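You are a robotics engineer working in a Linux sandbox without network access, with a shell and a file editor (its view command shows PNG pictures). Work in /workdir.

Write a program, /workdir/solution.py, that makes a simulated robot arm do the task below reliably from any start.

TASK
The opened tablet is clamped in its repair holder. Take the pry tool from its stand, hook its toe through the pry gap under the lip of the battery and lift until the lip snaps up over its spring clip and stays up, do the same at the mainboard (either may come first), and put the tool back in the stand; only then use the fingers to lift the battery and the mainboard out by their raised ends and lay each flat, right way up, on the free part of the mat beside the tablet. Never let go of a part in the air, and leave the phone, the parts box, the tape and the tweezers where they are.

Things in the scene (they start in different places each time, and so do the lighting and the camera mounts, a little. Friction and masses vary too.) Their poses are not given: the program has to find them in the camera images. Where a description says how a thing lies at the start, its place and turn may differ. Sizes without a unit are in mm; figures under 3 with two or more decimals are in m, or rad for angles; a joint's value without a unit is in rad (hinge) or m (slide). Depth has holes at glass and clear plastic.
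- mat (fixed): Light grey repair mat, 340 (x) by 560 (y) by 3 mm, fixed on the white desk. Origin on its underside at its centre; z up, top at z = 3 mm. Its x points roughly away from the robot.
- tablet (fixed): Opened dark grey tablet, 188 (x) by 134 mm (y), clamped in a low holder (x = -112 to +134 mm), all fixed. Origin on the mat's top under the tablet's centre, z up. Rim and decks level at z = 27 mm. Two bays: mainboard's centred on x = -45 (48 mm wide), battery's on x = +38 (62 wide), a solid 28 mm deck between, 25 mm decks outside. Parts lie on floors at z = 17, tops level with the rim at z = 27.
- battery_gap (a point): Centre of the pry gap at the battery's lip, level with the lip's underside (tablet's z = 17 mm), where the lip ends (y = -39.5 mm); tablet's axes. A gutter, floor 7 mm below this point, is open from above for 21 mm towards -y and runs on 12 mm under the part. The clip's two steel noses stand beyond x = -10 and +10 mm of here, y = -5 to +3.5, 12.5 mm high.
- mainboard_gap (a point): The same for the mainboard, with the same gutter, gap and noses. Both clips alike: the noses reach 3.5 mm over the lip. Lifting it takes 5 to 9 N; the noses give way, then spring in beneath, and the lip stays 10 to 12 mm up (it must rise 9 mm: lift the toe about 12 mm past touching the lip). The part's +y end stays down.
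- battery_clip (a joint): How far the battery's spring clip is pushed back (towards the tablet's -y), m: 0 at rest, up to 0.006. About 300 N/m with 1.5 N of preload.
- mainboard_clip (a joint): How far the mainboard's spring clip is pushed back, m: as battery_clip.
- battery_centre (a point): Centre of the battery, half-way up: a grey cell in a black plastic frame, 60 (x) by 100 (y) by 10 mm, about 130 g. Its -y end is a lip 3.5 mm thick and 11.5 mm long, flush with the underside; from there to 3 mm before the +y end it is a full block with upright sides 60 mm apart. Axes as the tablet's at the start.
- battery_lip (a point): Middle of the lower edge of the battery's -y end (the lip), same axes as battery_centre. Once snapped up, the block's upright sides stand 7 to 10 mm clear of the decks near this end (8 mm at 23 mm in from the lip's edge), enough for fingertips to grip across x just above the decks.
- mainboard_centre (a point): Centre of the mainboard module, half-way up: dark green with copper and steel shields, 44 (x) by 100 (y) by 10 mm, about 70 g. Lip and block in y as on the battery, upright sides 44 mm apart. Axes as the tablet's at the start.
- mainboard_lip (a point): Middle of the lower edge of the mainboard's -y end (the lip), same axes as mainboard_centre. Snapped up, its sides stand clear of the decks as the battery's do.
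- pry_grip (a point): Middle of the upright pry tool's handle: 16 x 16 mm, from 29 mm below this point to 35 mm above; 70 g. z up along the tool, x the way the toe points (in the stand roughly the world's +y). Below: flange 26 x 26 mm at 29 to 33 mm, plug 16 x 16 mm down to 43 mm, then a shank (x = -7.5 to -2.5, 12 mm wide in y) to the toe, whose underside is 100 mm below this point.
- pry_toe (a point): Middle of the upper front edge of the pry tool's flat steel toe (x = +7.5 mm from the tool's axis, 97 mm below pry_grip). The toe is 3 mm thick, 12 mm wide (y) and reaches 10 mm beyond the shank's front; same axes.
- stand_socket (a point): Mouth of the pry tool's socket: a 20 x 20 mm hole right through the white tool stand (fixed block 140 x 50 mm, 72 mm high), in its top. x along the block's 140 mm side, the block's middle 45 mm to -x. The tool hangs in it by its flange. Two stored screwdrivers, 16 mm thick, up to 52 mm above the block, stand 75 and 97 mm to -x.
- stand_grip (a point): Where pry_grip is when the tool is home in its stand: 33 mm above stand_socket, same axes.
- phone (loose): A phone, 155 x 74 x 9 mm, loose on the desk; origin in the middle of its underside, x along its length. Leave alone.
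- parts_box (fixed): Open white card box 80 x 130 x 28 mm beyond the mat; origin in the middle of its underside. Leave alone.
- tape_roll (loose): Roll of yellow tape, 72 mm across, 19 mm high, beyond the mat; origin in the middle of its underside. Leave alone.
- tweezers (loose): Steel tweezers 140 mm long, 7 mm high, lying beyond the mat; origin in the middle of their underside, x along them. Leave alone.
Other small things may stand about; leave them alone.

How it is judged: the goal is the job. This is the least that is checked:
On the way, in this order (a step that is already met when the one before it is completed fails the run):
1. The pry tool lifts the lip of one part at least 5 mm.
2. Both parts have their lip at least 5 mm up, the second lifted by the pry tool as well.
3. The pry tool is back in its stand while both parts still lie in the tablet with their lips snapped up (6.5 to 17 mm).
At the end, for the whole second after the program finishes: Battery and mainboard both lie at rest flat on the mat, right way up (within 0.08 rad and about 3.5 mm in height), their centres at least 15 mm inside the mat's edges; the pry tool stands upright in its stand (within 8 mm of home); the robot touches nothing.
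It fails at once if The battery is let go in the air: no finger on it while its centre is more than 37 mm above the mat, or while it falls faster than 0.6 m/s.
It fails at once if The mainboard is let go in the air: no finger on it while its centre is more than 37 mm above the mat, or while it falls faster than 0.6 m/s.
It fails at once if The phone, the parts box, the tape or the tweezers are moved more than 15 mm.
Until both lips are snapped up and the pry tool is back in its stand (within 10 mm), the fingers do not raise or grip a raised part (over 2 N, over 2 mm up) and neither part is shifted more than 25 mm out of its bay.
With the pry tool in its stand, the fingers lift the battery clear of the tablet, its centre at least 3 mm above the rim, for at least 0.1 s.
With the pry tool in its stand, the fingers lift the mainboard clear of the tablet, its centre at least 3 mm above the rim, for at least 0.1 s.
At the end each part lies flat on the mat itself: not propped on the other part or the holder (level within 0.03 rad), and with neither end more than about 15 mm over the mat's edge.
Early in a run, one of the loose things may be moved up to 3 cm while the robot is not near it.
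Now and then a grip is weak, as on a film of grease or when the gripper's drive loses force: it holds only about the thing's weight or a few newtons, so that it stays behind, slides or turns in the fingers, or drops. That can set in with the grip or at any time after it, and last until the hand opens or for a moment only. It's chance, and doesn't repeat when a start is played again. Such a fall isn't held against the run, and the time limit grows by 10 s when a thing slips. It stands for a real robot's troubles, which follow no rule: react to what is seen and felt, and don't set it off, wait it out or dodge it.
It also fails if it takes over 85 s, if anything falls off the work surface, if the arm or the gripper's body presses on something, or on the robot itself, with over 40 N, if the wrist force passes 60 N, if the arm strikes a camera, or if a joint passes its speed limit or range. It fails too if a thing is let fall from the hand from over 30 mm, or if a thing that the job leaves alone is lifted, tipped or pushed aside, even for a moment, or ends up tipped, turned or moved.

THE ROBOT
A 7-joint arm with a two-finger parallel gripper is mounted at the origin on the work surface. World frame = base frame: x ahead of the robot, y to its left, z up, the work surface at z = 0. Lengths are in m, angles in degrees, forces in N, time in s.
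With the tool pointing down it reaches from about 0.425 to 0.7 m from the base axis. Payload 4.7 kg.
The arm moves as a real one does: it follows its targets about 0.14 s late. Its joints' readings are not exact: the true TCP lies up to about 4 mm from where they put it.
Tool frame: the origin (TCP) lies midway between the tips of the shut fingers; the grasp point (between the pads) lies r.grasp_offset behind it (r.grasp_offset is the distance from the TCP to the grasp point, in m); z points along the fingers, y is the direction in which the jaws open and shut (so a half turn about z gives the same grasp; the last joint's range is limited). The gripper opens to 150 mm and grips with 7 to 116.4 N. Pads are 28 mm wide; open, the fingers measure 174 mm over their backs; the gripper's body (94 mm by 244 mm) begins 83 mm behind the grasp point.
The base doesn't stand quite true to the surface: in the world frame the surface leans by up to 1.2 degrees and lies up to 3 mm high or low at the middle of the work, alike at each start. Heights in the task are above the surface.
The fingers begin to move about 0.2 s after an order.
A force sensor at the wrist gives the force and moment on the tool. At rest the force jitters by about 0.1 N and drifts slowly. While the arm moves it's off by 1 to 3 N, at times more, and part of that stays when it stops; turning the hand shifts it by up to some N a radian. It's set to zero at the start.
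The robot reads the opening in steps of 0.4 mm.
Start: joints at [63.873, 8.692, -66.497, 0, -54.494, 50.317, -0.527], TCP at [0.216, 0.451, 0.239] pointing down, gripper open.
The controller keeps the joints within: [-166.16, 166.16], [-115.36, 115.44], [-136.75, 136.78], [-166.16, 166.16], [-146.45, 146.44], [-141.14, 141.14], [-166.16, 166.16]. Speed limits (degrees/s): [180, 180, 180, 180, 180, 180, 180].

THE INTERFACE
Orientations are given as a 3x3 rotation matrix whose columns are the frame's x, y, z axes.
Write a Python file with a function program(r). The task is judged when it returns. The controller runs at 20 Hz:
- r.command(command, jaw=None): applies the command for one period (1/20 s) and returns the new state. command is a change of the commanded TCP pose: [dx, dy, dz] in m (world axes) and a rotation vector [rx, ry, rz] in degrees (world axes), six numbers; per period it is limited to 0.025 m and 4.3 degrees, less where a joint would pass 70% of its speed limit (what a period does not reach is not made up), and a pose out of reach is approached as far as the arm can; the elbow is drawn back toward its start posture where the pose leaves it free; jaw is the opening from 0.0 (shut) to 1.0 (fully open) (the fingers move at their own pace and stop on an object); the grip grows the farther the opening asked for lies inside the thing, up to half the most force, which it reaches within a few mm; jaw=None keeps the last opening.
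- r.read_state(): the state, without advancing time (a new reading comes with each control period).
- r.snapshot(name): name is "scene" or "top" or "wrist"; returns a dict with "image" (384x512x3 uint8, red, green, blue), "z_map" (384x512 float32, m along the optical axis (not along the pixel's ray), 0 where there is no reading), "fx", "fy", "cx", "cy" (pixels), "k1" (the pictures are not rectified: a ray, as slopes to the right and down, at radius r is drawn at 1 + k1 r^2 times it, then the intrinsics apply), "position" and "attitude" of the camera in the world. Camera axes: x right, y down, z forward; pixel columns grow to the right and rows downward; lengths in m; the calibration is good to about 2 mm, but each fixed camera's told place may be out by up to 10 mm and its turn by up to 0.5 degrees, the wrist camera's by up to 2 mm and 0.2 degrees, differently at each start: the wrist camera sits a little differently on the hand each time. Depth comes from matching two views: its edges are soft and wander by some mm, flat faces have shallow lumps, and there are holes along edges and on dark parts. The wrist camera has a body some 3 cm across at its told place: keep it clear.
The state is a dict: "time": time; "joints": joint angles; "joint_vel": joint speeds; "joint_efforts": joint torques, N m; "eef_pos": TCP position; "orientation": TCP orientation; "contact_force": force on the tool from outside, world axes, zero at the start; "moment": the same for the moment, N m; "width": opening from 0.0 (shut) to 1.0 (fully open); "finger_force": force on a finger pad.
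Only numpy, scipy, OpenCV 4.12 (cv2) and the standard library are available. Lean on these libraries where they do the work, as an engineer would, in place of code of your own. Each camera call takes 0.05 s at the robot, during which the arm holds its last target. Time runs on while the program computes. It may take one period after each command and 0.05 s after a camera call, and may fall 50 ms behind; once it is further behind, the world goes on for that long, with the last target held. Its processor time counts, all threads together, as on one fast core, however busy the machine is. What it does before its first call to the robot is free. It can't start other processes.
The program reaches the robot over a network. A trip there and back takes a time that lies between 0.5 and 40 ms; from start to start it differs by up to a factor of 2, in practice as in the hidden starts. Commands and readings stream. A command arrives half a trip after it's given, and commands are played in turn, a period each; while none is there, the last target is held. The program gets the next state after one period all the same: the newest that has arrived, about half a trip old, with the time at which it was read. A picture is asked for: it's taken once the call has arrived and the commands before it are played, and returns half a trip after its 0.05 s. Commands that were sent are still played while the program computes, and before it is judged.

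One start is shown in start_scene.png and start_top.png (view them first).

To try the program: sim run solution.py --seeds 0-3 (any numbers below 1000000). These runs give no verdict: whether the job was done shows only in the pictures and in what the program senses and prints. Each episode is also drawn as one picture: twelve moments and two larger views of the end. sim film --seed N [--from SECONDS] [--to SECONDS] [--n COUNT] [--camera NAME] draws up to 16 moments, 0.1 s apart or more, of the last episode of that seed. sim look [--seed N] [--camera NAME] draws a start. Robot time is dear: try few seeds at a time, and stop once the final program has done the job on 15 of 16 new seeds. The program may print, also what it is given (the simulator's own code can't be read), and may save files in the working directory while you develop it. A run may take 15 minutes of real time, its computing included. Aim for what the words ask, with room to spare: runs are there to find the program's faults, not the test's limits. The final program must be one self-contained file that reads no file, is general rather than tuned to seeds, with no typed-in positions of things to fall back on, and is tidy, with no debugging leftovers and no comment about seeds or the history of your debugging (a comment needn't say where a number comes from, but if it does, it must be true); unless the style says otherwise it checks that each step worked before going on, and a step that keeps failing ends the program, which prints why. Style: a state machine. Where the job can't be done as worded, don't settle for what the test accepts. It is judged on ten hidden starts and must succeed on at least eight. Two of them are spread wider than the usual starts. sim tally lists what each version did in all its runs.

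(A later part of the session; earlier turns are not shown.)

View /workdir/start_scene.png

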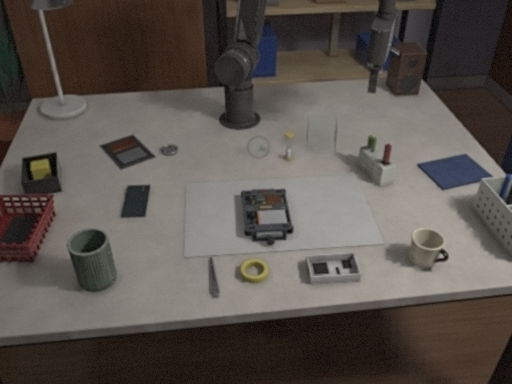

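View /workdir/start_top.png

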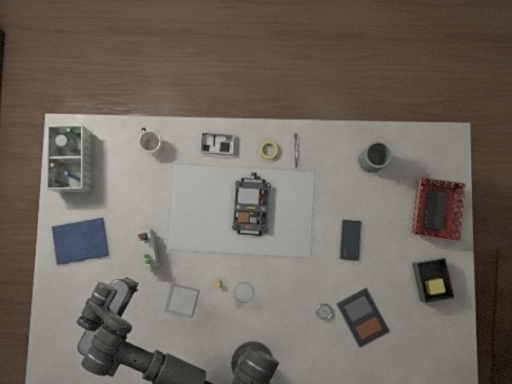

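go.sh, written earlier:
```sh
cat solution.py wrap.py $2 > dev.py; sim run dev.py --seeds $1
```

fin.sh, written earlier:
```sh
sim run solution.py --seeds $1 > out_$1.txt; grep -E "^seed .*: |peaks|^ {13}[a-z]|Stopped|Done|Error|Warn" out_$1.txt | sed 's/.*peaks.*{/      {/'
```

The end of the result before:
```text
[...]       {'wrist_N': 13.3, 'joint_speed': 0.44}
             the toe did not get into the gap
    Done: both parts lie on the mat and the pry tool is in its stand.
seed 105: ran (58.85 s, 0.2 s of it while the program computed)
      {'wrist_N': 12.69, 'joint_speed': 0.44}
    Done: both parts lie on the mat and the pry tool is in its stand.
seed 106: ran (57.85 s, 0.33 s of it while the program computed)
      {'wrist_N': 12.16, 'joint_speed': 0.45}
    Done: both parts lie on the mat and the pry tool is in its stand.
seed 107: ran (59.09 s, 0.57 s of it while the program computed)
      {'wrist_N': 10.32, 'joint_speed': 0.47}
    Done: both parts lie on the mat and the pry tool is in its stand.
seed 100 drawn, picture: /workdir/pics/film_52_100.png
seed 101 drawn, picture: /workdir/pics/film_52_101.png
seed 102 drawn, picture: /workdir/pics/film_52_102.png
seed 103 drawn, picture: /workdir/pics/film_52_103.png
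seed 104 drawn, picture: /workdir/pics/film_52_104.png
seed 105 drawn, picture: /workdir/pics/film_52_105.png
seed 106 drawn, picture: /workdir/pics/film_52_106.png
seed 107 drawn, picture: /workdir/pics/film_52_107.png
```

```bash
cd /workdir; sh fin.sh 108-115 | grep -v drawn; awk '/^seed 104: ran/,/^seed 105: ran/' out_100-107.txt | sed -n 4,22p; python3 - <<'E'
import cv2,glob,numpy as np
ims=[]
for n in range(100,116):
    f=sorted(glob.glob('pics/film_*_%d.png'%n))[-1]; i=cv2.imread(f)[675:,600:][120:400,90:530]
    i=cv2.resize(i,None,fx=1.15,fy=1.15,interpolation=cv2.INTER_CUBIC); cv2.putText(i,str(n),(5,22),0,.7,(0,255,255),2); ims.append(i)
cv2.imwrite('a.png',np.vstack([np.hstack(ims[i:i+4]) for i in range(0,16,4)]))
E
```

View /workdir/a.png

```text
seed 108: ran (56.52 s, 0.18 s of it while the program computed)
      {'wrist_N': 9.68, 'joint_speed': 0.42}
    Done: both parts lie on the mat and the pry tool is in its stand.
seed 109: ran (56.37 s, 0.17 s of it while the program computed)
      {'wrist_N': 12.48, 'joint_speed': 0.43}
    Done: both parts lie on the mat and the pry tool is in its stand.
seed 110: ran (61.56 s, 0.28 s of it while the program computed)
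      {'wrist_N': 10.2, 'joint_speed': 0.43}
             the pry tool stayed behind
    Done: both parts lie on the mat and the pry tool is in its stand.
seed 111: ran (57.69 s, 0.17 s of it while the program computed)
      {'wrist_N': 13.14, 'joint_speed': 0.54}
    Done: both parts lie on the mat and the pry tool is in its stand.
seed 112: ran (56.95 s, 0.34 s of it while the program computed)
      {'wrist_N': 13.09, 'joint_speed': 0.45}
    Done: both parts lie on the mat and the pry tool is in its stand.
seed 113: ran (56.38 s, 0.3 s of it while the program computed)
      {'wrist_N': 13.08, 'joint_speed': 0.45}
    Done: both parts lie on the mat and the pry tool is in its stand.
seed 114: ran (58.82 s, 0.35 s of it while the program computed)
      {'wrist_N': 11.64, 'joint_speed': 0.52}
    Done: both parts lie on the mat and the pry tool is in its stand.
seed 115: ran (5.73 s)
      {'wrist_N': 4.56, 'joint_speed': 0.3}
             the stand is not seen
             the stand is not seen
             the stand is not seen
    Stopped: the stand is not seen.
      0.0 s  survey
      1.5 s  calibrate
      2.0 s  find_tool
      2.1 s  take_tool
      8.0 s  inspect_lips
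      8.6 s  enter_gap
     12.1 s  hook_lip
     13.0 s  lift_lip
     15.3 s  enter_gap
             the toe did not get into the gap
     19.9 s  inspect_lips
     20.3 s  enter_gap
     23.6 s  hook_lip
     24.5 s  lift_lip
     27.6 s  inspect_lips
     28.1 s  carry_tool_back
     30.8 s  stow_tool
     34.5 s  leave_tool
     36.5 s  find_tool
```

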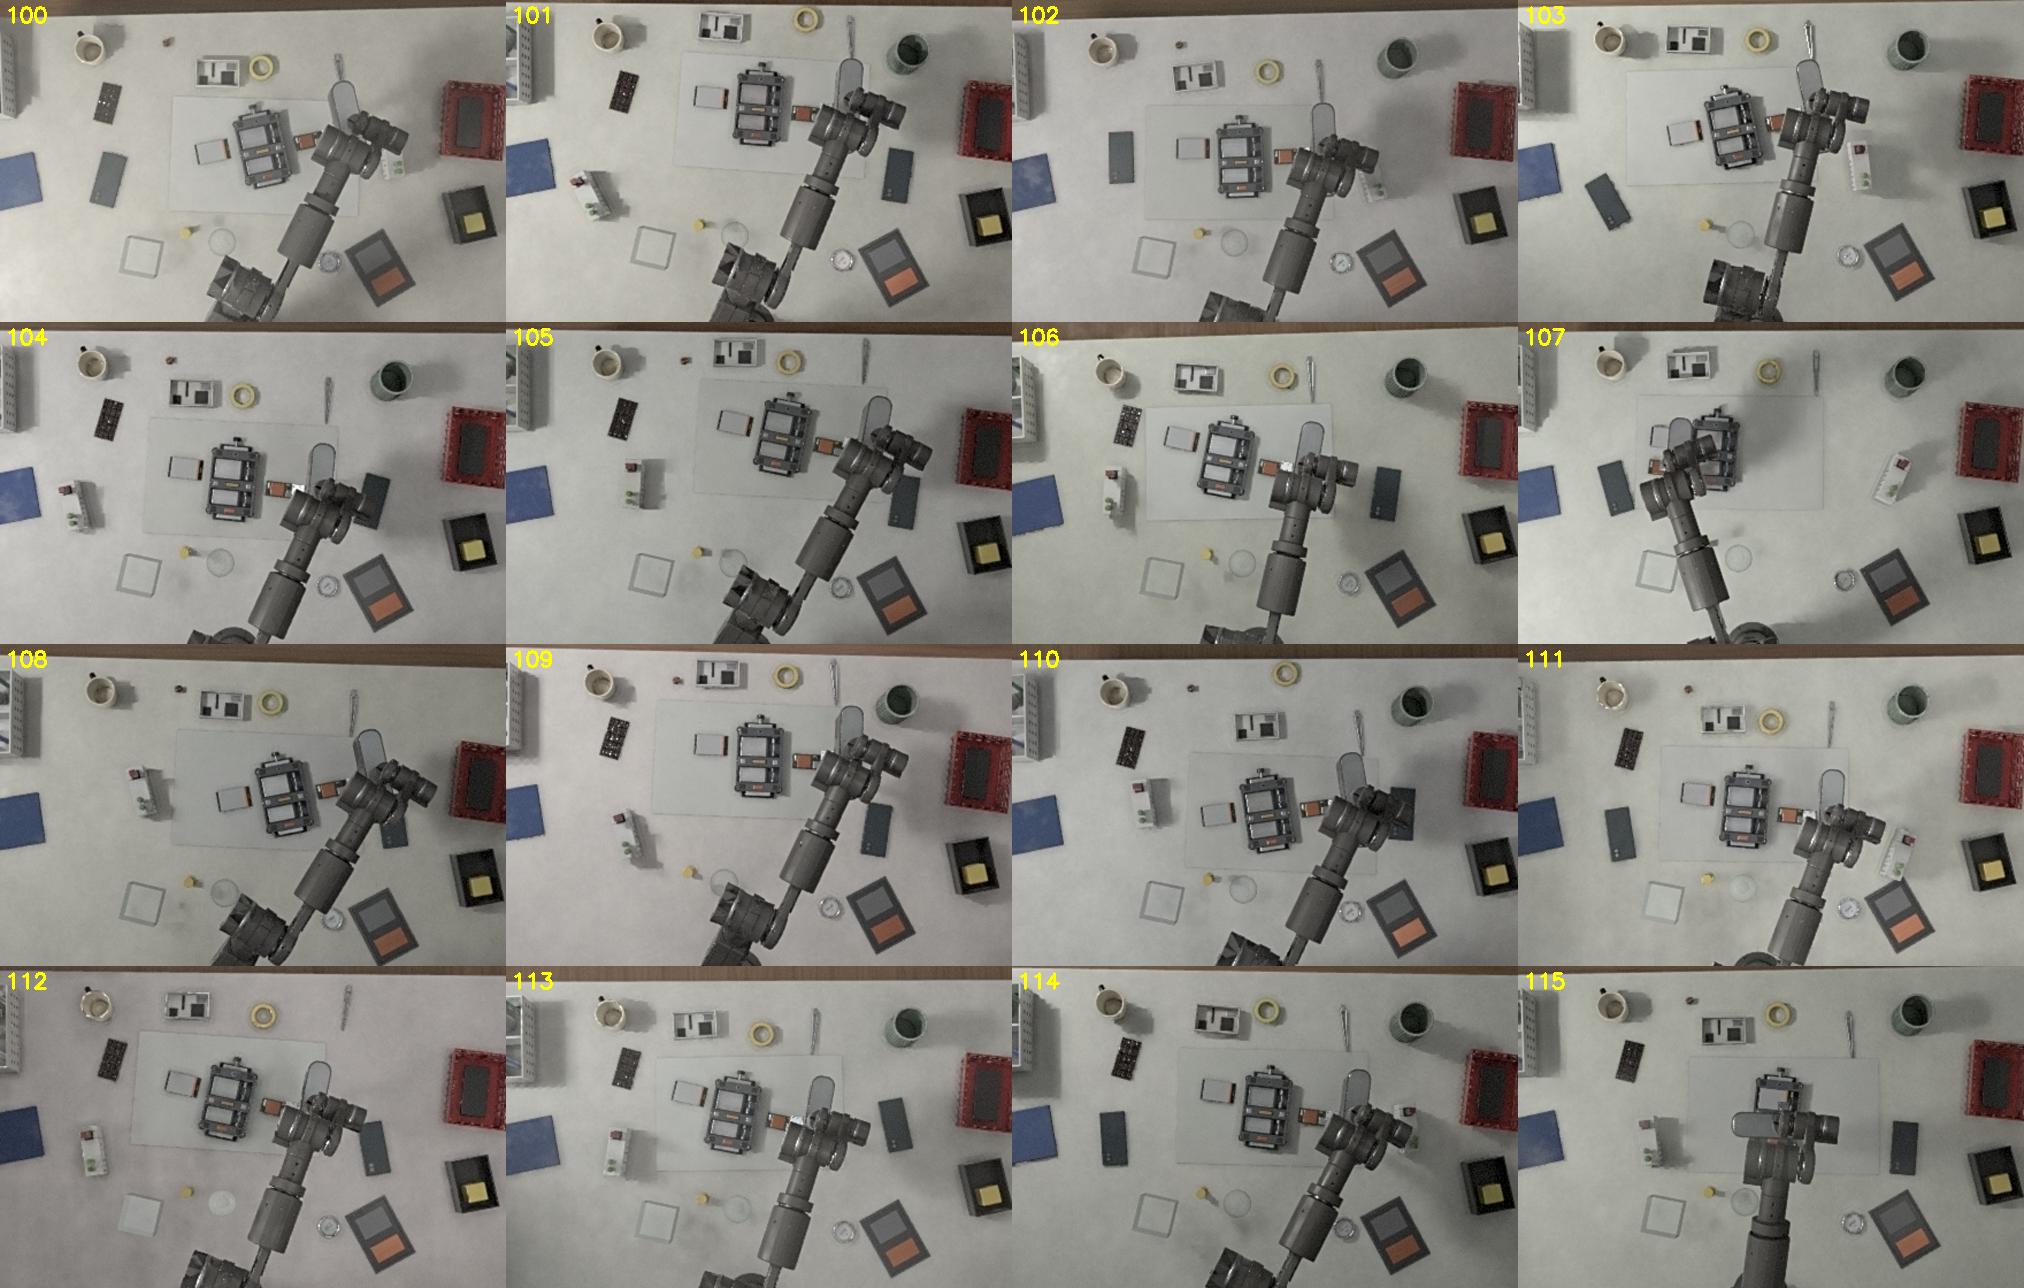

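```bash
cd /workdir; cat p0.py; cat go.sh fin.sh; ls d | head -50; cat solution.py
```

```text
import numpy as np, pickle, time
def program(r):
    s=r.read_state(); print(s, r.grasp_offset, [a for a in dir(r) if not a.startswith('_')])
    out={n:r.snapshot(n) for n in ('scene','top','wrist')}
    out['s']=s
    for n in ('scene','top','wrist'):
        print(n,{k:v for k,v in out[n].items() if k not in('image','z_map')})
    pickle.dump(out,open('d/p0_%d.pkl'%int(time.time()*10),'wb'))
cat solution.py wrap.py $2 > dev.py; sim run dev.py --seeds $1
sim run solution.py --seeds $1 > out_$1.txt; grep -E "^seed .*: |peaks|^ {13}[a-z]|Stopped|Done|Error|Warn" out_$1.txt | sed 's/.*peaks.*{/      {/'
p0_17992166267.pkl
p0_17992166270.pkl
p0_17992166271.pkl
p0_17992166276.pkl
p0_17992166598.pkl
p0_17992166600.pkl
p0_17992166637.pkl
p0_17992166647.pkl
p0_17992166650.pkl
p0_17992166651.pkl
p0_17992166681.pkl
p0_17992166697.pkl
p0_17992166706.pkl
p1_454.pkl
p1_647.pkl
r_06694.pkl
r_08045.pkl
r_12532.pkl
r_15604.pkl
r_17372.pkl
r_28591.pkl
r_30186.pkl
r_33339.pkl
r_44637.pkl
r_63677.pkl
r_64258.pkl
r_76837.pkl
r_99573.pkl
sys.pkl
"""Pry up a tablet's battery and mainboard, stow the pry tool, and lay both parts on the mat.

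Lengths are in m, angles in rad, forces in N.
"""
from collections import Counter
from dataclasses import dataclass

import cv2
import numpy as np
from scipy import ndimage, optimize
from scipy.spatial.transform import Rotation

PERIOD = 0.05
JAW_SPAN = 0.150
REACH = 0.79
LAST_JOINT_RANGE = np.radians(166)
START_TCP = (0.216, 0.451, 0.2385, np.radians(64.4))    # the controller's first target: x, y, z, yaw

# Tablet, in its own frame.
TABLET_HALF = (0.094, 0.067)
RIM_Z = 0.027
GUTTER_Z = 0.010
LIP_Y = -0.0395
GUTTER_LENGTH = 0.021
ENTRY_Z = GUTTER_Z + 0.0025  # the toe's underside as it slides under a lip
STRIP_X = -0.007            # gold strip on the middle deck, centred on y = 0

# Parts. A part's frame lies in the middle of its block's top face.
BLOCK_LENGTH = 0.0855
BLOCK_Y = LIP_Y + 0.0115 + BLOCK_LENGTH / 2
THICKNESS = 0.010
GRIP_Y = 0.016 - BLOCK_LENGTH / 2   # where the fingers grip at the lip end
FAR_GRIP_Y = 0.015                  # and where, if the far end is the raised one

# Pry tool and stand.
STAND_HEIGHT = 0.072
SOCKET_X = 0.045            # from the stand's middle
HANDLE = 0.016
HANDLE_TOP = 0.068          # above the stand's top
TOE_DEPTH = 0.067           # toe's underside below the stand's top, with the tool home
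FLANGE_TOP = 0.071          # above the toe's underside
PLUG_ENTRY = 0.010 - TOE_DEPTH  # the toe's height as the plug reaches the socket's mouth
TOE_HALF = 0.0075           # from the tool's axis to the toe's tip, and to the shank's back
HOLD_Z = 0.020              # TCP above the stand's top when the tool is taken
PRY_YAW = -np.pi / 2        # the toe leaves the stand along its -x; this turn points it along the tablet's +y
PICK_YAW = np.pi / 2        # jaws across a part, camera over its far end
TOE_PLAY = (0.0025, 0.004)  # in the socket, along the stand's x and y
PLUG_PLAY = (0.002, 0.002)

TRAVEL_Z = 0.20
COARSE, FINE = 0.003, 0.001  # cell sizes of the plan views in which parts are matched
PART_UNSEEN = "a part is not seen lying right way up"


class StepFailed(Exception):
    """A step went wrong in a way that trying again does not mend."""


# ---------------------------------------------------------------- geometry

def turn(axis, angle):
    return Rotation.from_euler(axis, angle).as_matrix()


@dataclass
class Pose:
    p: np.ndarray
    R: np.ndarray

    @classmethod
    def upright(cls, p, yaw, normal=(0.0, 0.0, 1.0)):
        """The frame at p whose z is the normal and whose x heads along yaw."""
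        z = np.asarray(normal) / np.linalg.norm(normal)
        x = np.cross([-np.sin(yaw), np.cos(yaw), 0.0], z)
        x /= np.linalg.norm(x)
        return cls(np.asarray(p, float), np.column_stack([x, np.cross(z, x), z]))

    def __mul__(self, other):
        return Pose(self.world(other.p), self.R @ other.R)

    def inverse(self):
        return Pose(-self.p @ self.R, self.R.T)

    def world(self, points):
        return np.asarray(points) @ self.R.T + self.p

    def local(self, points):
        return (np.asarray(points) - self.p) @ self.R

    def shifted(self, offset):
        return Pose(self.p + offset, self.R)

    def hand(self, x, y, z, yaw=0.0):
        """The hand pointing down this frame's z, with the jaws along y and the camera towards +x at yaw 0."""
        return self * Pose(np.array([x, y, z]), turn("z", yaw) @ np.diag([-1.0, 1.0, -1.0]))

    @property
    def yaw(self):
        return np.arctan2(self.R[1, 0], self.R[0, 0])

    @property
    def tilt(self):
        return np.arccos(np.clip(self.R[2, 2], -1.0, 1.0))


def fit_plane(points, bands=(0.004, 0.002, 0.001)):
    """Coefficients of z = a x + b y + c, with outliers dropped in narrowing bands."""
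    design = np.column_stack([points[:, :2], np.ones(len(points))])
    keep = np.ones(len(points), bool)
    for band in (*bands, np.inf):
        plane = np.linalg.lstsq(design[keep], points[keep, 2], rcond=None)[0]
        keep = np.abs(design @ plane - points[:, 2]) < band
    return plane


def on_plane(plane, xy, yaw):
    return Pose.upright([*xy, plane @ [*xy, 1.0]], yaw, [-plane[0], -plane[1], 1.0])


def inside(points, centre, half):
    return (np.abs(points[..., 0] - centre[0]) < half[0]) & (np.abs(points[..., 1] - centre[1]) < half[1])


def half_turn(angle):
    """The direction of a line, as an angle within a quarter turn of x."""
    return (angle + np.pi / 2) % np.pi - np.pi / 2


# ---------------------------------------------------------------- seeing

class View:
    """A picture with the world position of each pixel (NaN where there is no depth)."""

    def __init__(self, shot, correction=0.0):
        self.camera = Pose(shot["position"] + correction, shot["attitude"])
        self.matrix = np.array([[shot["fx"], 0, shot["cx"]], [0, shot["fy"], shot["cy"]], [0, 0, 1]])
        self.distortion = np.array([shot["k1"], 0, 0, 0])
        self.colour = shot["image"].astype(np.float32)
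        depth = shot["z_map"]
        rows, columns = np.indices(depth.shape, np.float32)
        pixels = np.dstack([columns, rows]).reshape(-1, 1, 2)
        slopes = cv2.undistortPoints(pixels, self.matrix, self.distortion).reshape(*depth.shape, 2)
        depth = np.where(depth > 0.15, depth, np.nan)       # nearer than that is the hand itself
        self.points = self.camera.world(np.dstack([slopes * depth[..., None], depth]))

    def rectify(self, image, points, mode=cv2.INTER_LINEAR):
        """The image's values where the given grid of world points is drawn."""
        x, y, z = np.moveaxis(self.camera.local(points), -1, 0)
        scale = (1 + self.distortion[0] * (x * x + y * y) / z ** 2) / z
        u = self.matrix[0, 0] * x * scale + self.matrix[0, 2]
        v = self.matrix[1, 1] * y * scale + self.matrix[1, 2]
        return cv2.remap(np.float32(image), np.float32(u), np.float32(v), mode, borderValue=np.nan)


def grid(xs, ys, z):
    return np.stack(np.broadcast_arrays(xs[:, None], ys[None, :], z), axis=-1)


def orangeness(colour):
    return (colour[..., 0] - colour[..., 2]) / (colour.sum(axis=-1) + 30)


def blobs(mask, points, least):
    """Each solid patch of the mask as (pixels, centre, direction, side lengths)."""
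    mask = cv2.morphologyEx(np.uint8(mask), cv2.MORPH_CLOSE, np.ones((3, 3)))
    mask = cv2.morphologyEx(np.uint8(ndimage.binary_fill_holes(mask)), cv2.MORPH_OPEN, np.ones((5, 5)))
    count, labels, stats, _ = cv2.connectedComponentsWithStats(mask)
    for label in range(1, count):
        if stats[label, cv2.CC_STAT_AREA] >= least:
            pixels = labels == label
            xy = points[pixels][:, :2]
            variances, axes = np.linalg.eigh(np.cov(xy.T))
            yield pixels, xy.mean(axis=0), half_turn(np.arctan2(axes[1, 1], axes[0, 1])), np.sqrt(12 * variances[::-1])


def desk_grid(z):
    return grid(np.arange(0.15, 0.95, 0.003), np.arange(-0.7, 0.7, 0.003), z)


def spot_tablet(view):
    """Rough tablet frame from the top camera: the low dark patch of its size with copper in it."""
    points = desk_grid(RIM_Z)
    colour = view.rectify(view.colour, points)
    height = view.rectify(view.points[..., 2], points, cv2.INTER_NEAREST)
    grey, orange = colour.mean(axis=-1), orangeness(colour)
    found = []
    for pixels, centre, yaw, size in blobs(grey < 0.65 * np.nanmedian(grey), points, 1500):
        misfit = np.abs(size - [0.215, 0.137]).sum()
        copper = np.mean(orange[pixels] > np.nanmedian(orange) + 0.06)
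        if misfit < 0.08 and 0.01 < copper < 0.3 and np.mean(height[pixels] > 0.07) < 0.1:
            found.append((misfit, Pose.upright([*centre, 0.003], yaw)))
    return min(found, key=lambda item: item[0])[1] if found else None


def spot_stand(view):
    """Rough socket frame from the top camera: the bright block of the stand's size with a red handle in it."""
    points = desk_grid(STAND_HEIGHT)
    colour = view.rectify(view.colour, points)
    height = view.rectify(view.points[..., 2], points, cv2.INTER_NEAREST)
    grey = colour.mean(axis=-1)
    red = (colour[..., 0] - colour[..., 1]) / (colour.sum(axis=-1) + 30)
    red = red > np.nanmedian(red) + 0.04
    found = []
    for pixels, centre, yaw, size in blobs((height > 0.04) & (height < 0.14), points, 250):
        socket = Pose.upright([*centre, STAND_HEIGHT], yaw) * Pose.upright([SOCKET_X, 0, 0], 0.0)
        misfit = np.abs(size - [0.135, 0.052]).sum()
        handle = np.count_nonzero(red & inside(points, socket.p, (0.04, 0.04)))
        bright = np.nanmedian(grey[pixels]) > 0.65 * np.nanmedian(grey)
        tall = np.nanmedian(height[pixels]) > 0.052
        if misfit < 0.06 and bright and tall and handle > 10 and np.linalg.norm(socket.p[:2]) < REACH:
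            found.append((misfit, socket))
    return min(found, key=lambda item: item[0])[1] if found else None


def jaw_offset(view, hand):
    """How far along the hand's y the camera sees the middle of the fully open jaws."""
    x, y, z = np.moveaxis(hand.local(view.points), -1, 0)
    pads = (np.abs(x) < 0.008) & (z > -0.020) & (z < -0.005)
    sides = [y[pads & (np.abs(y - side * JAW_SPAN / 2) < 0.008)] for side in (1, -1)]
    return np.mean([np.median(side) for side in sides]) if min(map(len, sides)) > 30 else None


def measure_socket(view, rough):
    """Frame on the stand's top under the tool's handle, or None if no tool stands there."""
    points = view.points[inside(rough.local(view.points), (-0.03, 0), (0.13, 0.11))]
    desk = points[np.abs(points[:, 2]) < 0.015]
    if len(desk) < 2000:
        return None
    desk = desk[desk[:, 2] < np.percentile(desk[:, 2], 25) + 0.005]     # not the flat things lying on it
    desk = on_plane(fit_plane(desk[::5]), rough.p[:2], rough.yaw)
    points = desk.local(points)
    block = points[inside(points, (-0.03, 0), (0.09, 0.06)) & (np.abs(points[:, 2] - STAND_HEIGHT) < 0.006)]
    if len(block) < 1000:
        return None
    top = np.median(block[:, 2])
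    handle = points[inside(points, (0, 0), (0.045, 0.045)) & (np.abs(points[:, 2] - top - HANDLE_TOP) < 0.005)]
    if len(handle) < 100:
        return None
    block = block[np.abs(block[:, 2] - top) < 0.002]

    def width(yaw):
        return np.ptp(np.percentile(block[:, :2] @ [-np.sin(yaw), np.cos(yaw)], [1, 99]))

    yaw = optimize.minimize_scalar(width, bounds=(-0.5, 0.5)).x
    return desk * Pose.upright([*np.median(handle[:, :2], axis=0), top], yaw)


def measure_tablet(view, rough, parts):
    """Tablet frame from the outline of its top face, with its place refined on the gold strip."""
    points = view.points[inside(rough.local(view.points), (0, 0), (0.14, 0.11))]
    points = points[points[:, 2] < 0.05]
    deck = points[inside(rough.local(points), (0, 0), (0.07, 0.045))]
    if len(deck) < 2000:
        return None
    top = on_plane(fit_plane(deck[np.abs(deck[:, 2] - np.median(deck[:, 2])) < 0.004]), rough.p[:2], rough.yaw)
    points, eye = top.local(points), top.local(view.camera.p)
    level = np.clip(1 + (points[:, 2] + 0.0025) / 0.002, 0, 1)
    xy = (eye + (points - eye) * (eye[2] / (eye[2] - points[:, 2:])))[:, :2]

    def placed(fit, xy):
        return (xy - fit[:2]) @ turn("z", fit[2])[:2, :2]

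    def outside(xy):
        def box(centre, half):
            return np.maximum(np.abs(xy[:, 0] - centre[0]) - half[0], np.abs(xy[:, 1] - centre[1]) - half[1])
        ends = LIP_Y - GUTTER_LENGTH, BLOCK_Y - BLOCK_LENGTH / 2
        gaps = [-box((part.bay_x, np.mean(ends)), (part.bay_width / 2, np.ptp(ends) / 2)) for part in parts]
        return np.maximum.reduce([box((0, 0), TABLET_HALF), *gaps])

    fit = np.zeros(4)       # x, y, yaw, and how far soft depth edges shift the outline
    for softness, stride in ((0.008, 13), (0.003, 5), (0.001, 2)):
        here = placed(fit, xy)
        x, y = np.abs(here.T)
        plain = (x < 0.080) | ((y > 0.040) & (y < 0.052))       # away from the holder's jaws and corners
        edge = np.flatnonzero(plain & (np.abs(outside(here)) < 4 * softness))[::stride]
        result = optimize.least_squares(
            lambda f: 0.5 - 0.5 * np.tanh((outside(placed(f, xy[edge])) - f[3]) / softness) - level[edge],
            fit, x_scale=[1, 1, 10, 1], max_nfev=12)
        fit = result.x
    if abs(fit[3]) > 0.003 or np.mean(result.fun ** 2) > 0.16:
        return None
    tablet = top * Pose.upright([*fit[:2], -RIM_Z], fit[2])

    step = 0.0003
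    patch = grid(STRIP_X + np.arange(-0.009, 0.009, step), np.arange(-0.026, 0.026, step), RIM_Z)
    orange = orangeness(view.rectify(view.colour, tablet.world(patch)))
    strip = patch[orange > np.mean(np.percentile(orange, [20, 85]))]
    if abs(len(strip) * step ** 2 / (0.009 * 0.037) - 1) < 0.25:
        tablet = tablet * Pose.upright(strip.mean(axis=0) - [STRIP_X, 0, RIM_Z], 0.0)
    return tablet


def measure_toe(view, hand, toe, grasp_offset):
    """Where a held tool's toe is in the hand, from its flange's top and its shank's back.

    Only a sliver of the tool shows beside the camera's bracket, so small differences from the given toe are ignored.
    """
    x, y, z = np.moveaxis(hand.local(view.points), -1, 0)
    flange = z[(y > 0.0085) & (y < 0.013) & (x > -0.025) & (x < 0.005) & (z > 0.002) & (z < 0.06)]
    length = np.median(flange) + FLANGE_TOP if len(flange) > 8 else toe.p[2]
    shank = (np.abs(y) < 0.007) & (np.abs(x) < 0.05) & (z > length - 0.055) & (z < length - 0.012)
    shank = ndimage.binary_opening(shank, np.ones((2, 2)))
    along = toe.p[0]
    if np.count_nonzero(shank) > 10:
        back = np.median(x[shank]) - 0.0007         # soft depth edges push the sliver away from the camera
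        along = (back + TOE_HALF) * (length + grasp_offset) / (np.median(z[shank]) + grasp_offset)
    if abs(length - toe.p[2]) < 0.004 and abs(along - toe.p[0]) < 0.0055:
        return toe
    return Pose(np.array([along, 0, length]), turn("y", np.arctan2(along, length + grasp_offset)))


def top_face(view, guess, width):
< truncated lines 352-694 >
...ket:
            self.arm.move(self.tablet.hand(-0.05, 0, TRAVEL_Z))
            return self.retry(self.survey, "the stand is not seen")
        start, goal = self.arm.target, self.over_stand(TRAVEL_Z - STAND_HEIGHT)
        middle = (start.p + goal.p) / 2
        middle[:2] *= max(1.0, 0.42 / np.linalg.norm(middle[:2]))       # keep away from the base
        halfway = Pose(middle, Rotation.from_matrix([start.R, goal.R]).mean().as_matrix())
        self.arm.move(halfway, goal, self.over_stand())
        return self.calibrate

    def calibrate(self):
        self.arm.settle(0.002)
        offset = jaw_offset(self.arm.look(), self.arm.pose)
        if offset is None:
            return self.retry(self.calibrate, "the finger pads are not seen")
        self.arm.camera_offset = offset
        return self.find_tool

    def find_tool(self):
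        handle = measure_socket(self.arm.look(), self.socket)
        if not handle:
            return self.retry(self.find_tool, "the pry tool is not seen standing in its stand")
        if not self.handle:
            self.socket = handle
        self.handle = Pose(handle.p, self.socket.R)
        if np.linalg.norm(self.handle.p - self.socket.p) > 0.006:
            raise StepFailed("the pry tool stands askew in its stand")
        return self.overview if all(part.raised for part in self.parts) else self.take_tool

    def take_tool(self):
        arm = self.arm
        self.aim, self.entry_z = 0.0, ENTRY_Z
        arm.set_jaw(0.04)
        arm.move(self.handle.hand(0, 0, 0.085), self.handle.hand(0, 0, HOLD_Z), speed=0.2, ramp=0.5)
        arm.settle(0.002)
        arm.work_jaw(0.0)
        if not (arm.grips(HANDLE) and arm.firm):
            return self.retry(self.leave_tool, "the fingers did not get a firm grip on the pry tool")
        self.toe = Pose(arm.pose.local(self.handle.world([0, 0, -TOE_DEPTH])) * [1, 0, 1], np.eye(3))
        arm.move(self.toe_at_socket(0, 0, 0.022), speed=0.13, ramp=0.3)
        arm.settle()
        if not arm.grips(HANDLE):
            return self.retry(self.leave_tool, "the pry tool stayed behind")
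        if self.tool_slipped(arm.look()):
            return self.retry(self.stow_tool, "the pry tool slipped in the fingers")
        arm.move(self.beside_stand(), self.tablet.hand(-0.02, 0.085, TRAVEL_Z - 0.02, PRY_YAW), self.over_gaps())
        return self.inspect_lips

    # Prying.

    def over_gaps(self):
        """Camera above the tablet, the held tool clear of it."""
        return self.tablet.hand(-0.02, 0.085, 0.058, PRY_YAW) * self.toe.inverse()

    def inspect_lips(self):
        self.arm.settle(0.002)
        view = self.arm.look()
        if not self.parts[0].looks:
            tablet = measure_tablet(view, self.tablet, self.parts)
            if not tablet:
                return self.retry(self.inspect_lips, "the tablet's outline does not fit")
            self.tablet = tablet
            for part in self.parts:
                learn_looks(view, tablet, part)
        for part in self.parts:
            part.pose = top_face(view, self.tablet * Pose.upright([part.bay_x, BLOCK_Y, RIM_Z], 0.0), part.width)
            if not part.pose:
                return self.retry(self.inspect_lips, f"the {part.name} is not seen in its bay")
            lift = self.tablet.local(part.pose.world([0, LIP_Y - BLOCK_Y, 0]))[2] - RIM_Z
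            if part.raised and lift < 0.007:
                self.count_failure(f"the {part.name}'s lip did not stay up")
            part.raised = lift >= 0.007
        if self.tool_slipped(view):
            return self.retry(self.carry_tool_back, "the pry tool slipped in the fingers")
        return self.carry_tool_back if all(part.raised for part in self.parts) else self.enter_gap

    def enter_gap(self):
        arm = self.arm
        self.part = next(part for part in self.parts if not part.raised)
        arm.move(self.toe_at_gap(0, 0.052), speed=0.2)
        touched = arm.feel(self.toe_at_gap(0, 0.033), speed=0.05, limit=6.0)
        if not touched:
            arm.settle(0.0012)
            touched = arm.feel(self.toe_at_gap(0, self.entry_z), speed=0.022, limit=3.0)
        if not touched:
            return self.hook_lip
        height = self.toe_in(self.tablet)[2]
        if height < GUTTER_Z + 0.006:
            self.entry_z = height + 0.0025
        else:                               # on the rim behind the gap, or on the lip or the clip before it
            self.aim += 0.0025 if abs(height - RIM_Z) < 0.0015 else -0.0025
        arm.move(self.toe_at_gap(0, 0.058), self.over_gaps(), speed=0.22, ramp=0.45)
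        return self.retry(self.inspect_lips, "the toe did not get into the gap", 4)

    def hook_lip(self):
        arm = self.arm
        rest = arm.force(3)[2]
        # Aimed slightly upwards, because the joints' friction lets the toe sink as it advances.
        arm.feel(self.toe_at_gap(0.0105, self.entry_z + 0.0015), speed=0.018, limit=2.5)
        under = self.toe_in(self.tablet)[1] + TOE_HALF - self.aim - LIP_Y
        if under < 0.004:                   # dragging on the floor, or stopped by the lip's edge
            self.entry_z += 0.0015 if arm.force(3)[2] - rest > 2.0 else -0.0015
            arm.step(Pose(arm.pose.p, arm.target.R))
        return self.lift_lip

    def lift_lip(self):
        arm = self.arm
        first = len(arm.forces)
        top = self.entry_z + 0.014
        rise = top - self.tablet.local(arm.target.world(self.toe.p))[2]
        jammed = arm.feel(arm.target.shifted(self.tablet.R[:, 2] * rise), speed=0.018, limit=20.0)
        pull = np.array(arm.forces[first:])[:, 2]
        snapped = not jammed and pull[-1] - pull.min() > 2.0
        arm.feel(self.toe_at_gap(0, min(top, self.toe_in(self.tablet)[2] + 0.001)), speed=0.022, limit=4.0)
        self.part.raised = True
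        if snapped and arm.firm and not all(part.raised for part in self.parts):
            arm.move(self.toe_at_gap(0, 0.052), speed=0.1, ramp=0.2)
            return self.enter_gap
        arm.move(self.toe_at_gap(0, 0.066), self.over_gaps(), speed=0.22, ramp=0.45)
        return self.inspect_lips

    # Putting the tool back.

    def carry_tool_back(self):
        pace = {} if self.arm.firm else {"speed": 0.25, "ramp": 1.0}
        self.arm.move(self.above(TRAVEL_Z - 0.02), self.beside_stand(), self.toe_at_socket(0, 0, 0.024), **pace)
        self.arm.settle()
        self.tool_slipped(self.arm.look())
        return self.stow_tool

    def stow_tool(self):
        arm = self.arm
        search = SocketSearch()
        start = 0.024
        for attempt in range(7):
            x, y = search.best()

            def lower(*heights, speed, limit):
                return arm.feel(*(self.toe_at_socket(x, y, height) for height in heights), speed=speed, limit=limit)

            if np.linalg.norm(self.toe_at_socket(x, y, start).p - arm.target.p) > 0.001:
                arm.move(self.toe_at_socket(x, y, start), speed=0.08, ramp=0.3)
            blocked = start > 0.005 and lower(0.005, speed=0.06, limit=6.0)
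            if not blocked and start > PLUG_ENTRY + 0.015:
                arm.settle(0.001)
                blocked = lower(min(-0.005, start - 0.012), PLUG_ENTRY + 0.004, speed=(0.022, 0.08), limit=5.0)
            if not blocked:
                arm.settle(0.001)
                lower(0.003 - TOE_DEPTH, -0.005 - TOE_DEPTH, speed=(0.025, 0.012), limit=3.0)
            toe = self.toe_in(self.socket)
            home = toe[2] < 0.004 - TOE_DEPTH
            slid_home = not arm.grips(HANDLE) or (toe[2] < -0.03 and attempt >= 4)
            if home or slid_home:
                return self.leave_tool
            search.rule_out(toe[:2], TOE_PLAY if toe[2] > -0.03 else PLUG_PLAY)
            start = toe[2] + 0.011
            arm.move(self.toe_at_socket(x, y, start), speed=0.08, ramp=0.1)
        raise StepFailed("the pry tool does not go into its socket")

    def leave_tool(self):
        self.arm.work_jaw(0.04)
        self.arm.move(self.socket.hand(0, 0, 0.10), self.over_stand(0.10), speed=0.25, ramp=0.45)
        self.arm.settle()
        return self.find_tool

    # Lifting the parts out.

    def overview(self):
        arm = self.arm
        x, y = (-0.11, -0.09) if self.failures[PART_UNSEEN] % 2 else (-0.06, -0.02)     # peek round the bracket
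        arm.move(self.above(0.12), self.tablet.hand(x, y, TRAVEL_Z + 0.01))
        arm.settle()
        view = arm.look()
        self.mat = Mat(view, self.tablet)
        for part in self.parts:
            pose = locate_part(view, self.tablet, part, reach=0.16)
            if pose:
                part.pose = pose
                part.laid = self.mat.holds(part)
            elif not part.laid:
                return self.retry(self.overview, PART_UNSEEN)
        return self.next_part

    def next_part(self):
        self.part = next((part for part in reversed(self.parts) if not part.laid), None)
        return self.grip_part if self.part else None

    def part_frame(self, y):
        """A frame at y along the part's top, a little nearer upright than the part."""
        pose = self.part.pose
        share = 0.08 / max((self.tablet.inverse() * pose).tilt, 0.08)
        normal = (1 - share) * pose.R[:, 2] + share * self.tablet.R[:, 2]
        return Pose.upright(pose.world([0, y, 0]), pose.yaw, normal)

    def over_part(self):
        """Camera above the part."""
        return Pose.upright(self.part.pose.p, self.part.pose.yaw).hand(0, -0.08, 0.062, PICK_YAW)

    def grip_part(self):
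        arm, part = self.arm, self.part
        bearing = np.arctan2(part.pose.p[1], part.pose.p[0])
        if abs(part.pose.yaw + PICK_YAW - bearing) > LAST_JOINT_RANGE:
            raise StepFailed(f"the {part.name} lies turned further than the hand can follow")
        arm.set_jaw(part.width + 0.016)
        arm.move(self.above(0.085), self.over_part())
        arm.settle(0.003)
        pose = locate_part(arm.look(), self.tablet, part)
        if not pose:
            return self.retry(self.overview, f"the {part.name} is not where it was")
        part.pose = pose
        self.by_lip = pose.R[:, 1] @ self.tablet.R[:, 2] < 0.04     # after a fall, the far end may be the raised one
        frame = self.part_frame(GRIP_Y if self.by_lip else FAR_GRIP_Y)
        arm.move(frame.hand(0, 0, 0.03, PICK_YAW), frame.hand(0, 0, 0.004, PICK_YAW), speed=0.15, ramp=0.5)
        arm.settle(0.002)
        if arm.feel(frame.hand(0, 0, self.grip_z, PICK_YAW), speed=0.016, limit=2.5):
            contact = frame.local(arm.pose.p)[2]
            if contact > -0.003:
                return self.retry(self.overview, f"the fingers do not get down beside the {part.name}")
            self.grip_z = contact + 0.001   # fingertips that press on the deck would jam as they shut
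            arm.move(frame.hand(0, 0, contact + 0.011, PICK_YAW), speed=0.1, ramp=0.1)
            arm.wait(0.15)
            arm.feel(frame.hand(0, 0, self.grip_z, PICK_YAW), speed=0.03, limit=5.0)
        arm.work_jaw(0.0)
        if not (arm.grips(part.width) and arm.firm):
            arm.work_jaw(part.width + 0.016)
            return self.retry(self.grip_part, f"the fingers did not get a firm grip on the {part.name}")
        self.held = arm.pose.inverse() * part.pose
        self.held.p[1] = 0.0
        return self.lift_part

    def follow_droop(self):
        """Take a turn of the held part in the fingers into its frame in the hand, and return the angle."""
        angle = droop(self.arm.look(), self.arm.pose * self.held, self.part.width) if self.by_lip else 0.0
        if abs(angle) > 0.05:
            pivot = Pose.upright([0, GRIP_Y, -0.004], 0.0)
            self.held = self.held * pivot * Pose(np.zeros(3), turn("x", max(angle, -0.5))) * pivot.inverse()
        return angle

    def lift_part(self):
        arm, part = self.arm, self.part
        taken = arm.target
        lowest = self.tablet.local(part.pose.world([[0, 0.046, -THICKNESS], [0, -0.054, -THICKNESS]]))[:, 2].min()
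        stuck = arm.feel(taken.shifted(self.tablet.R[:, 2] * max(0.042 - lowest, 0.015)), speed=0.045, limit=15.0)
        if not stuck and arm.grips(part.width) and arm.firm and self.follow_droop() > -0.15:
            return self.carry_part
        if arm.grips(part.width):           # set it back down before letting go
            arm.feel(taken, speed=0.025, limit=15.0)
        arm.work_jaw(part.width + 0.008)
        return self.retry(self.grip_part, f"the {part.name} did not come up with the fingers")

    def carry_part(self):
        arm, part = self.arm, self.part
        place = self.mat.place_for(part, [other for other in self.parts if other is not part], self.socket.p)
        if not place:
            raise StepFailed(f"there is no room on the mat for the {part.name}")
        level = Pose(arm.pose.world(self.held.p), place.R)
        level = level.shifted([0, 0, max(0.0, place.p[2] + 0.044 - level.p[2])])
        part.pose = place
        arm.move(*(pose * self.held.inverse() for pose in (level, place.shifted([0, 0, level.p[2] - place.p[2]]))),
                 speed=0.2, ramp=0.5)
        arm.settle(0.006)
        if not arm.grips(part.width):
            return self.retry(self.overview, f"the {part.name} slipped from the fingers")
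        if abs(self.follow_droop()) > 0.05:
            arm.move(place.shifted([0, 0, 0.04]) * self.held.inverse(), speed=0.1, ramp=0.3)
        return self.lay_part

    def lay_part(self):
        arm, part = self.arm, self.part

        def over_place(height):
            return part.pose.shifted([0, 0, height]) * self.held.inverse()

        touched = arm.feel(over_place(0.005), over_place(-0.008), speed=(0.06, 0.012), limit=3.5)
        gap = arm.pose.p[2] - over_place(0).p[2]
        if touched and gap > 0.004 and arm.grips(part.width):
            # One end hangs low: press on until the part has turned flat.
            arm.feel(over_place(-0.003), speed=0.02, limit=12.0)
        if not touched and arm.grips(part.width):
            arm.move(over_place(0.03), speed=0.1, ramp=0.2)
            return self.retry(self.lay_part, f"the {part.name} is not felt to touch the mat", 1)
        arm.work_jaw(part.width + 0.007)    # only a little, in case a fingertip presses on the mat
        arm.move(arm.target.shifted([0, 0, 0.055]), self.over_part(), speed=0.2, ramp=0.45)
        return self.check_part

    def check_part(self):
        part = self.part
        self.arm.settle()
        pose = locate_part(self.arm.look(), self.tablet, part)
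        part.pose = pose or part.pose
        if not pose or not self.mat.holds(part):
            return self.retry(self.overview, f"the {part.name} does not lie flat on the mat")
        part.laid = True
        return self.next_part


def program(r):
    try:
        Job(r).run()
        print("Done: both parts lie on the mat and the pry tool is in its stand.")
    except StepFailed as failure:
        print(f"Stopped: {failure}.")
```

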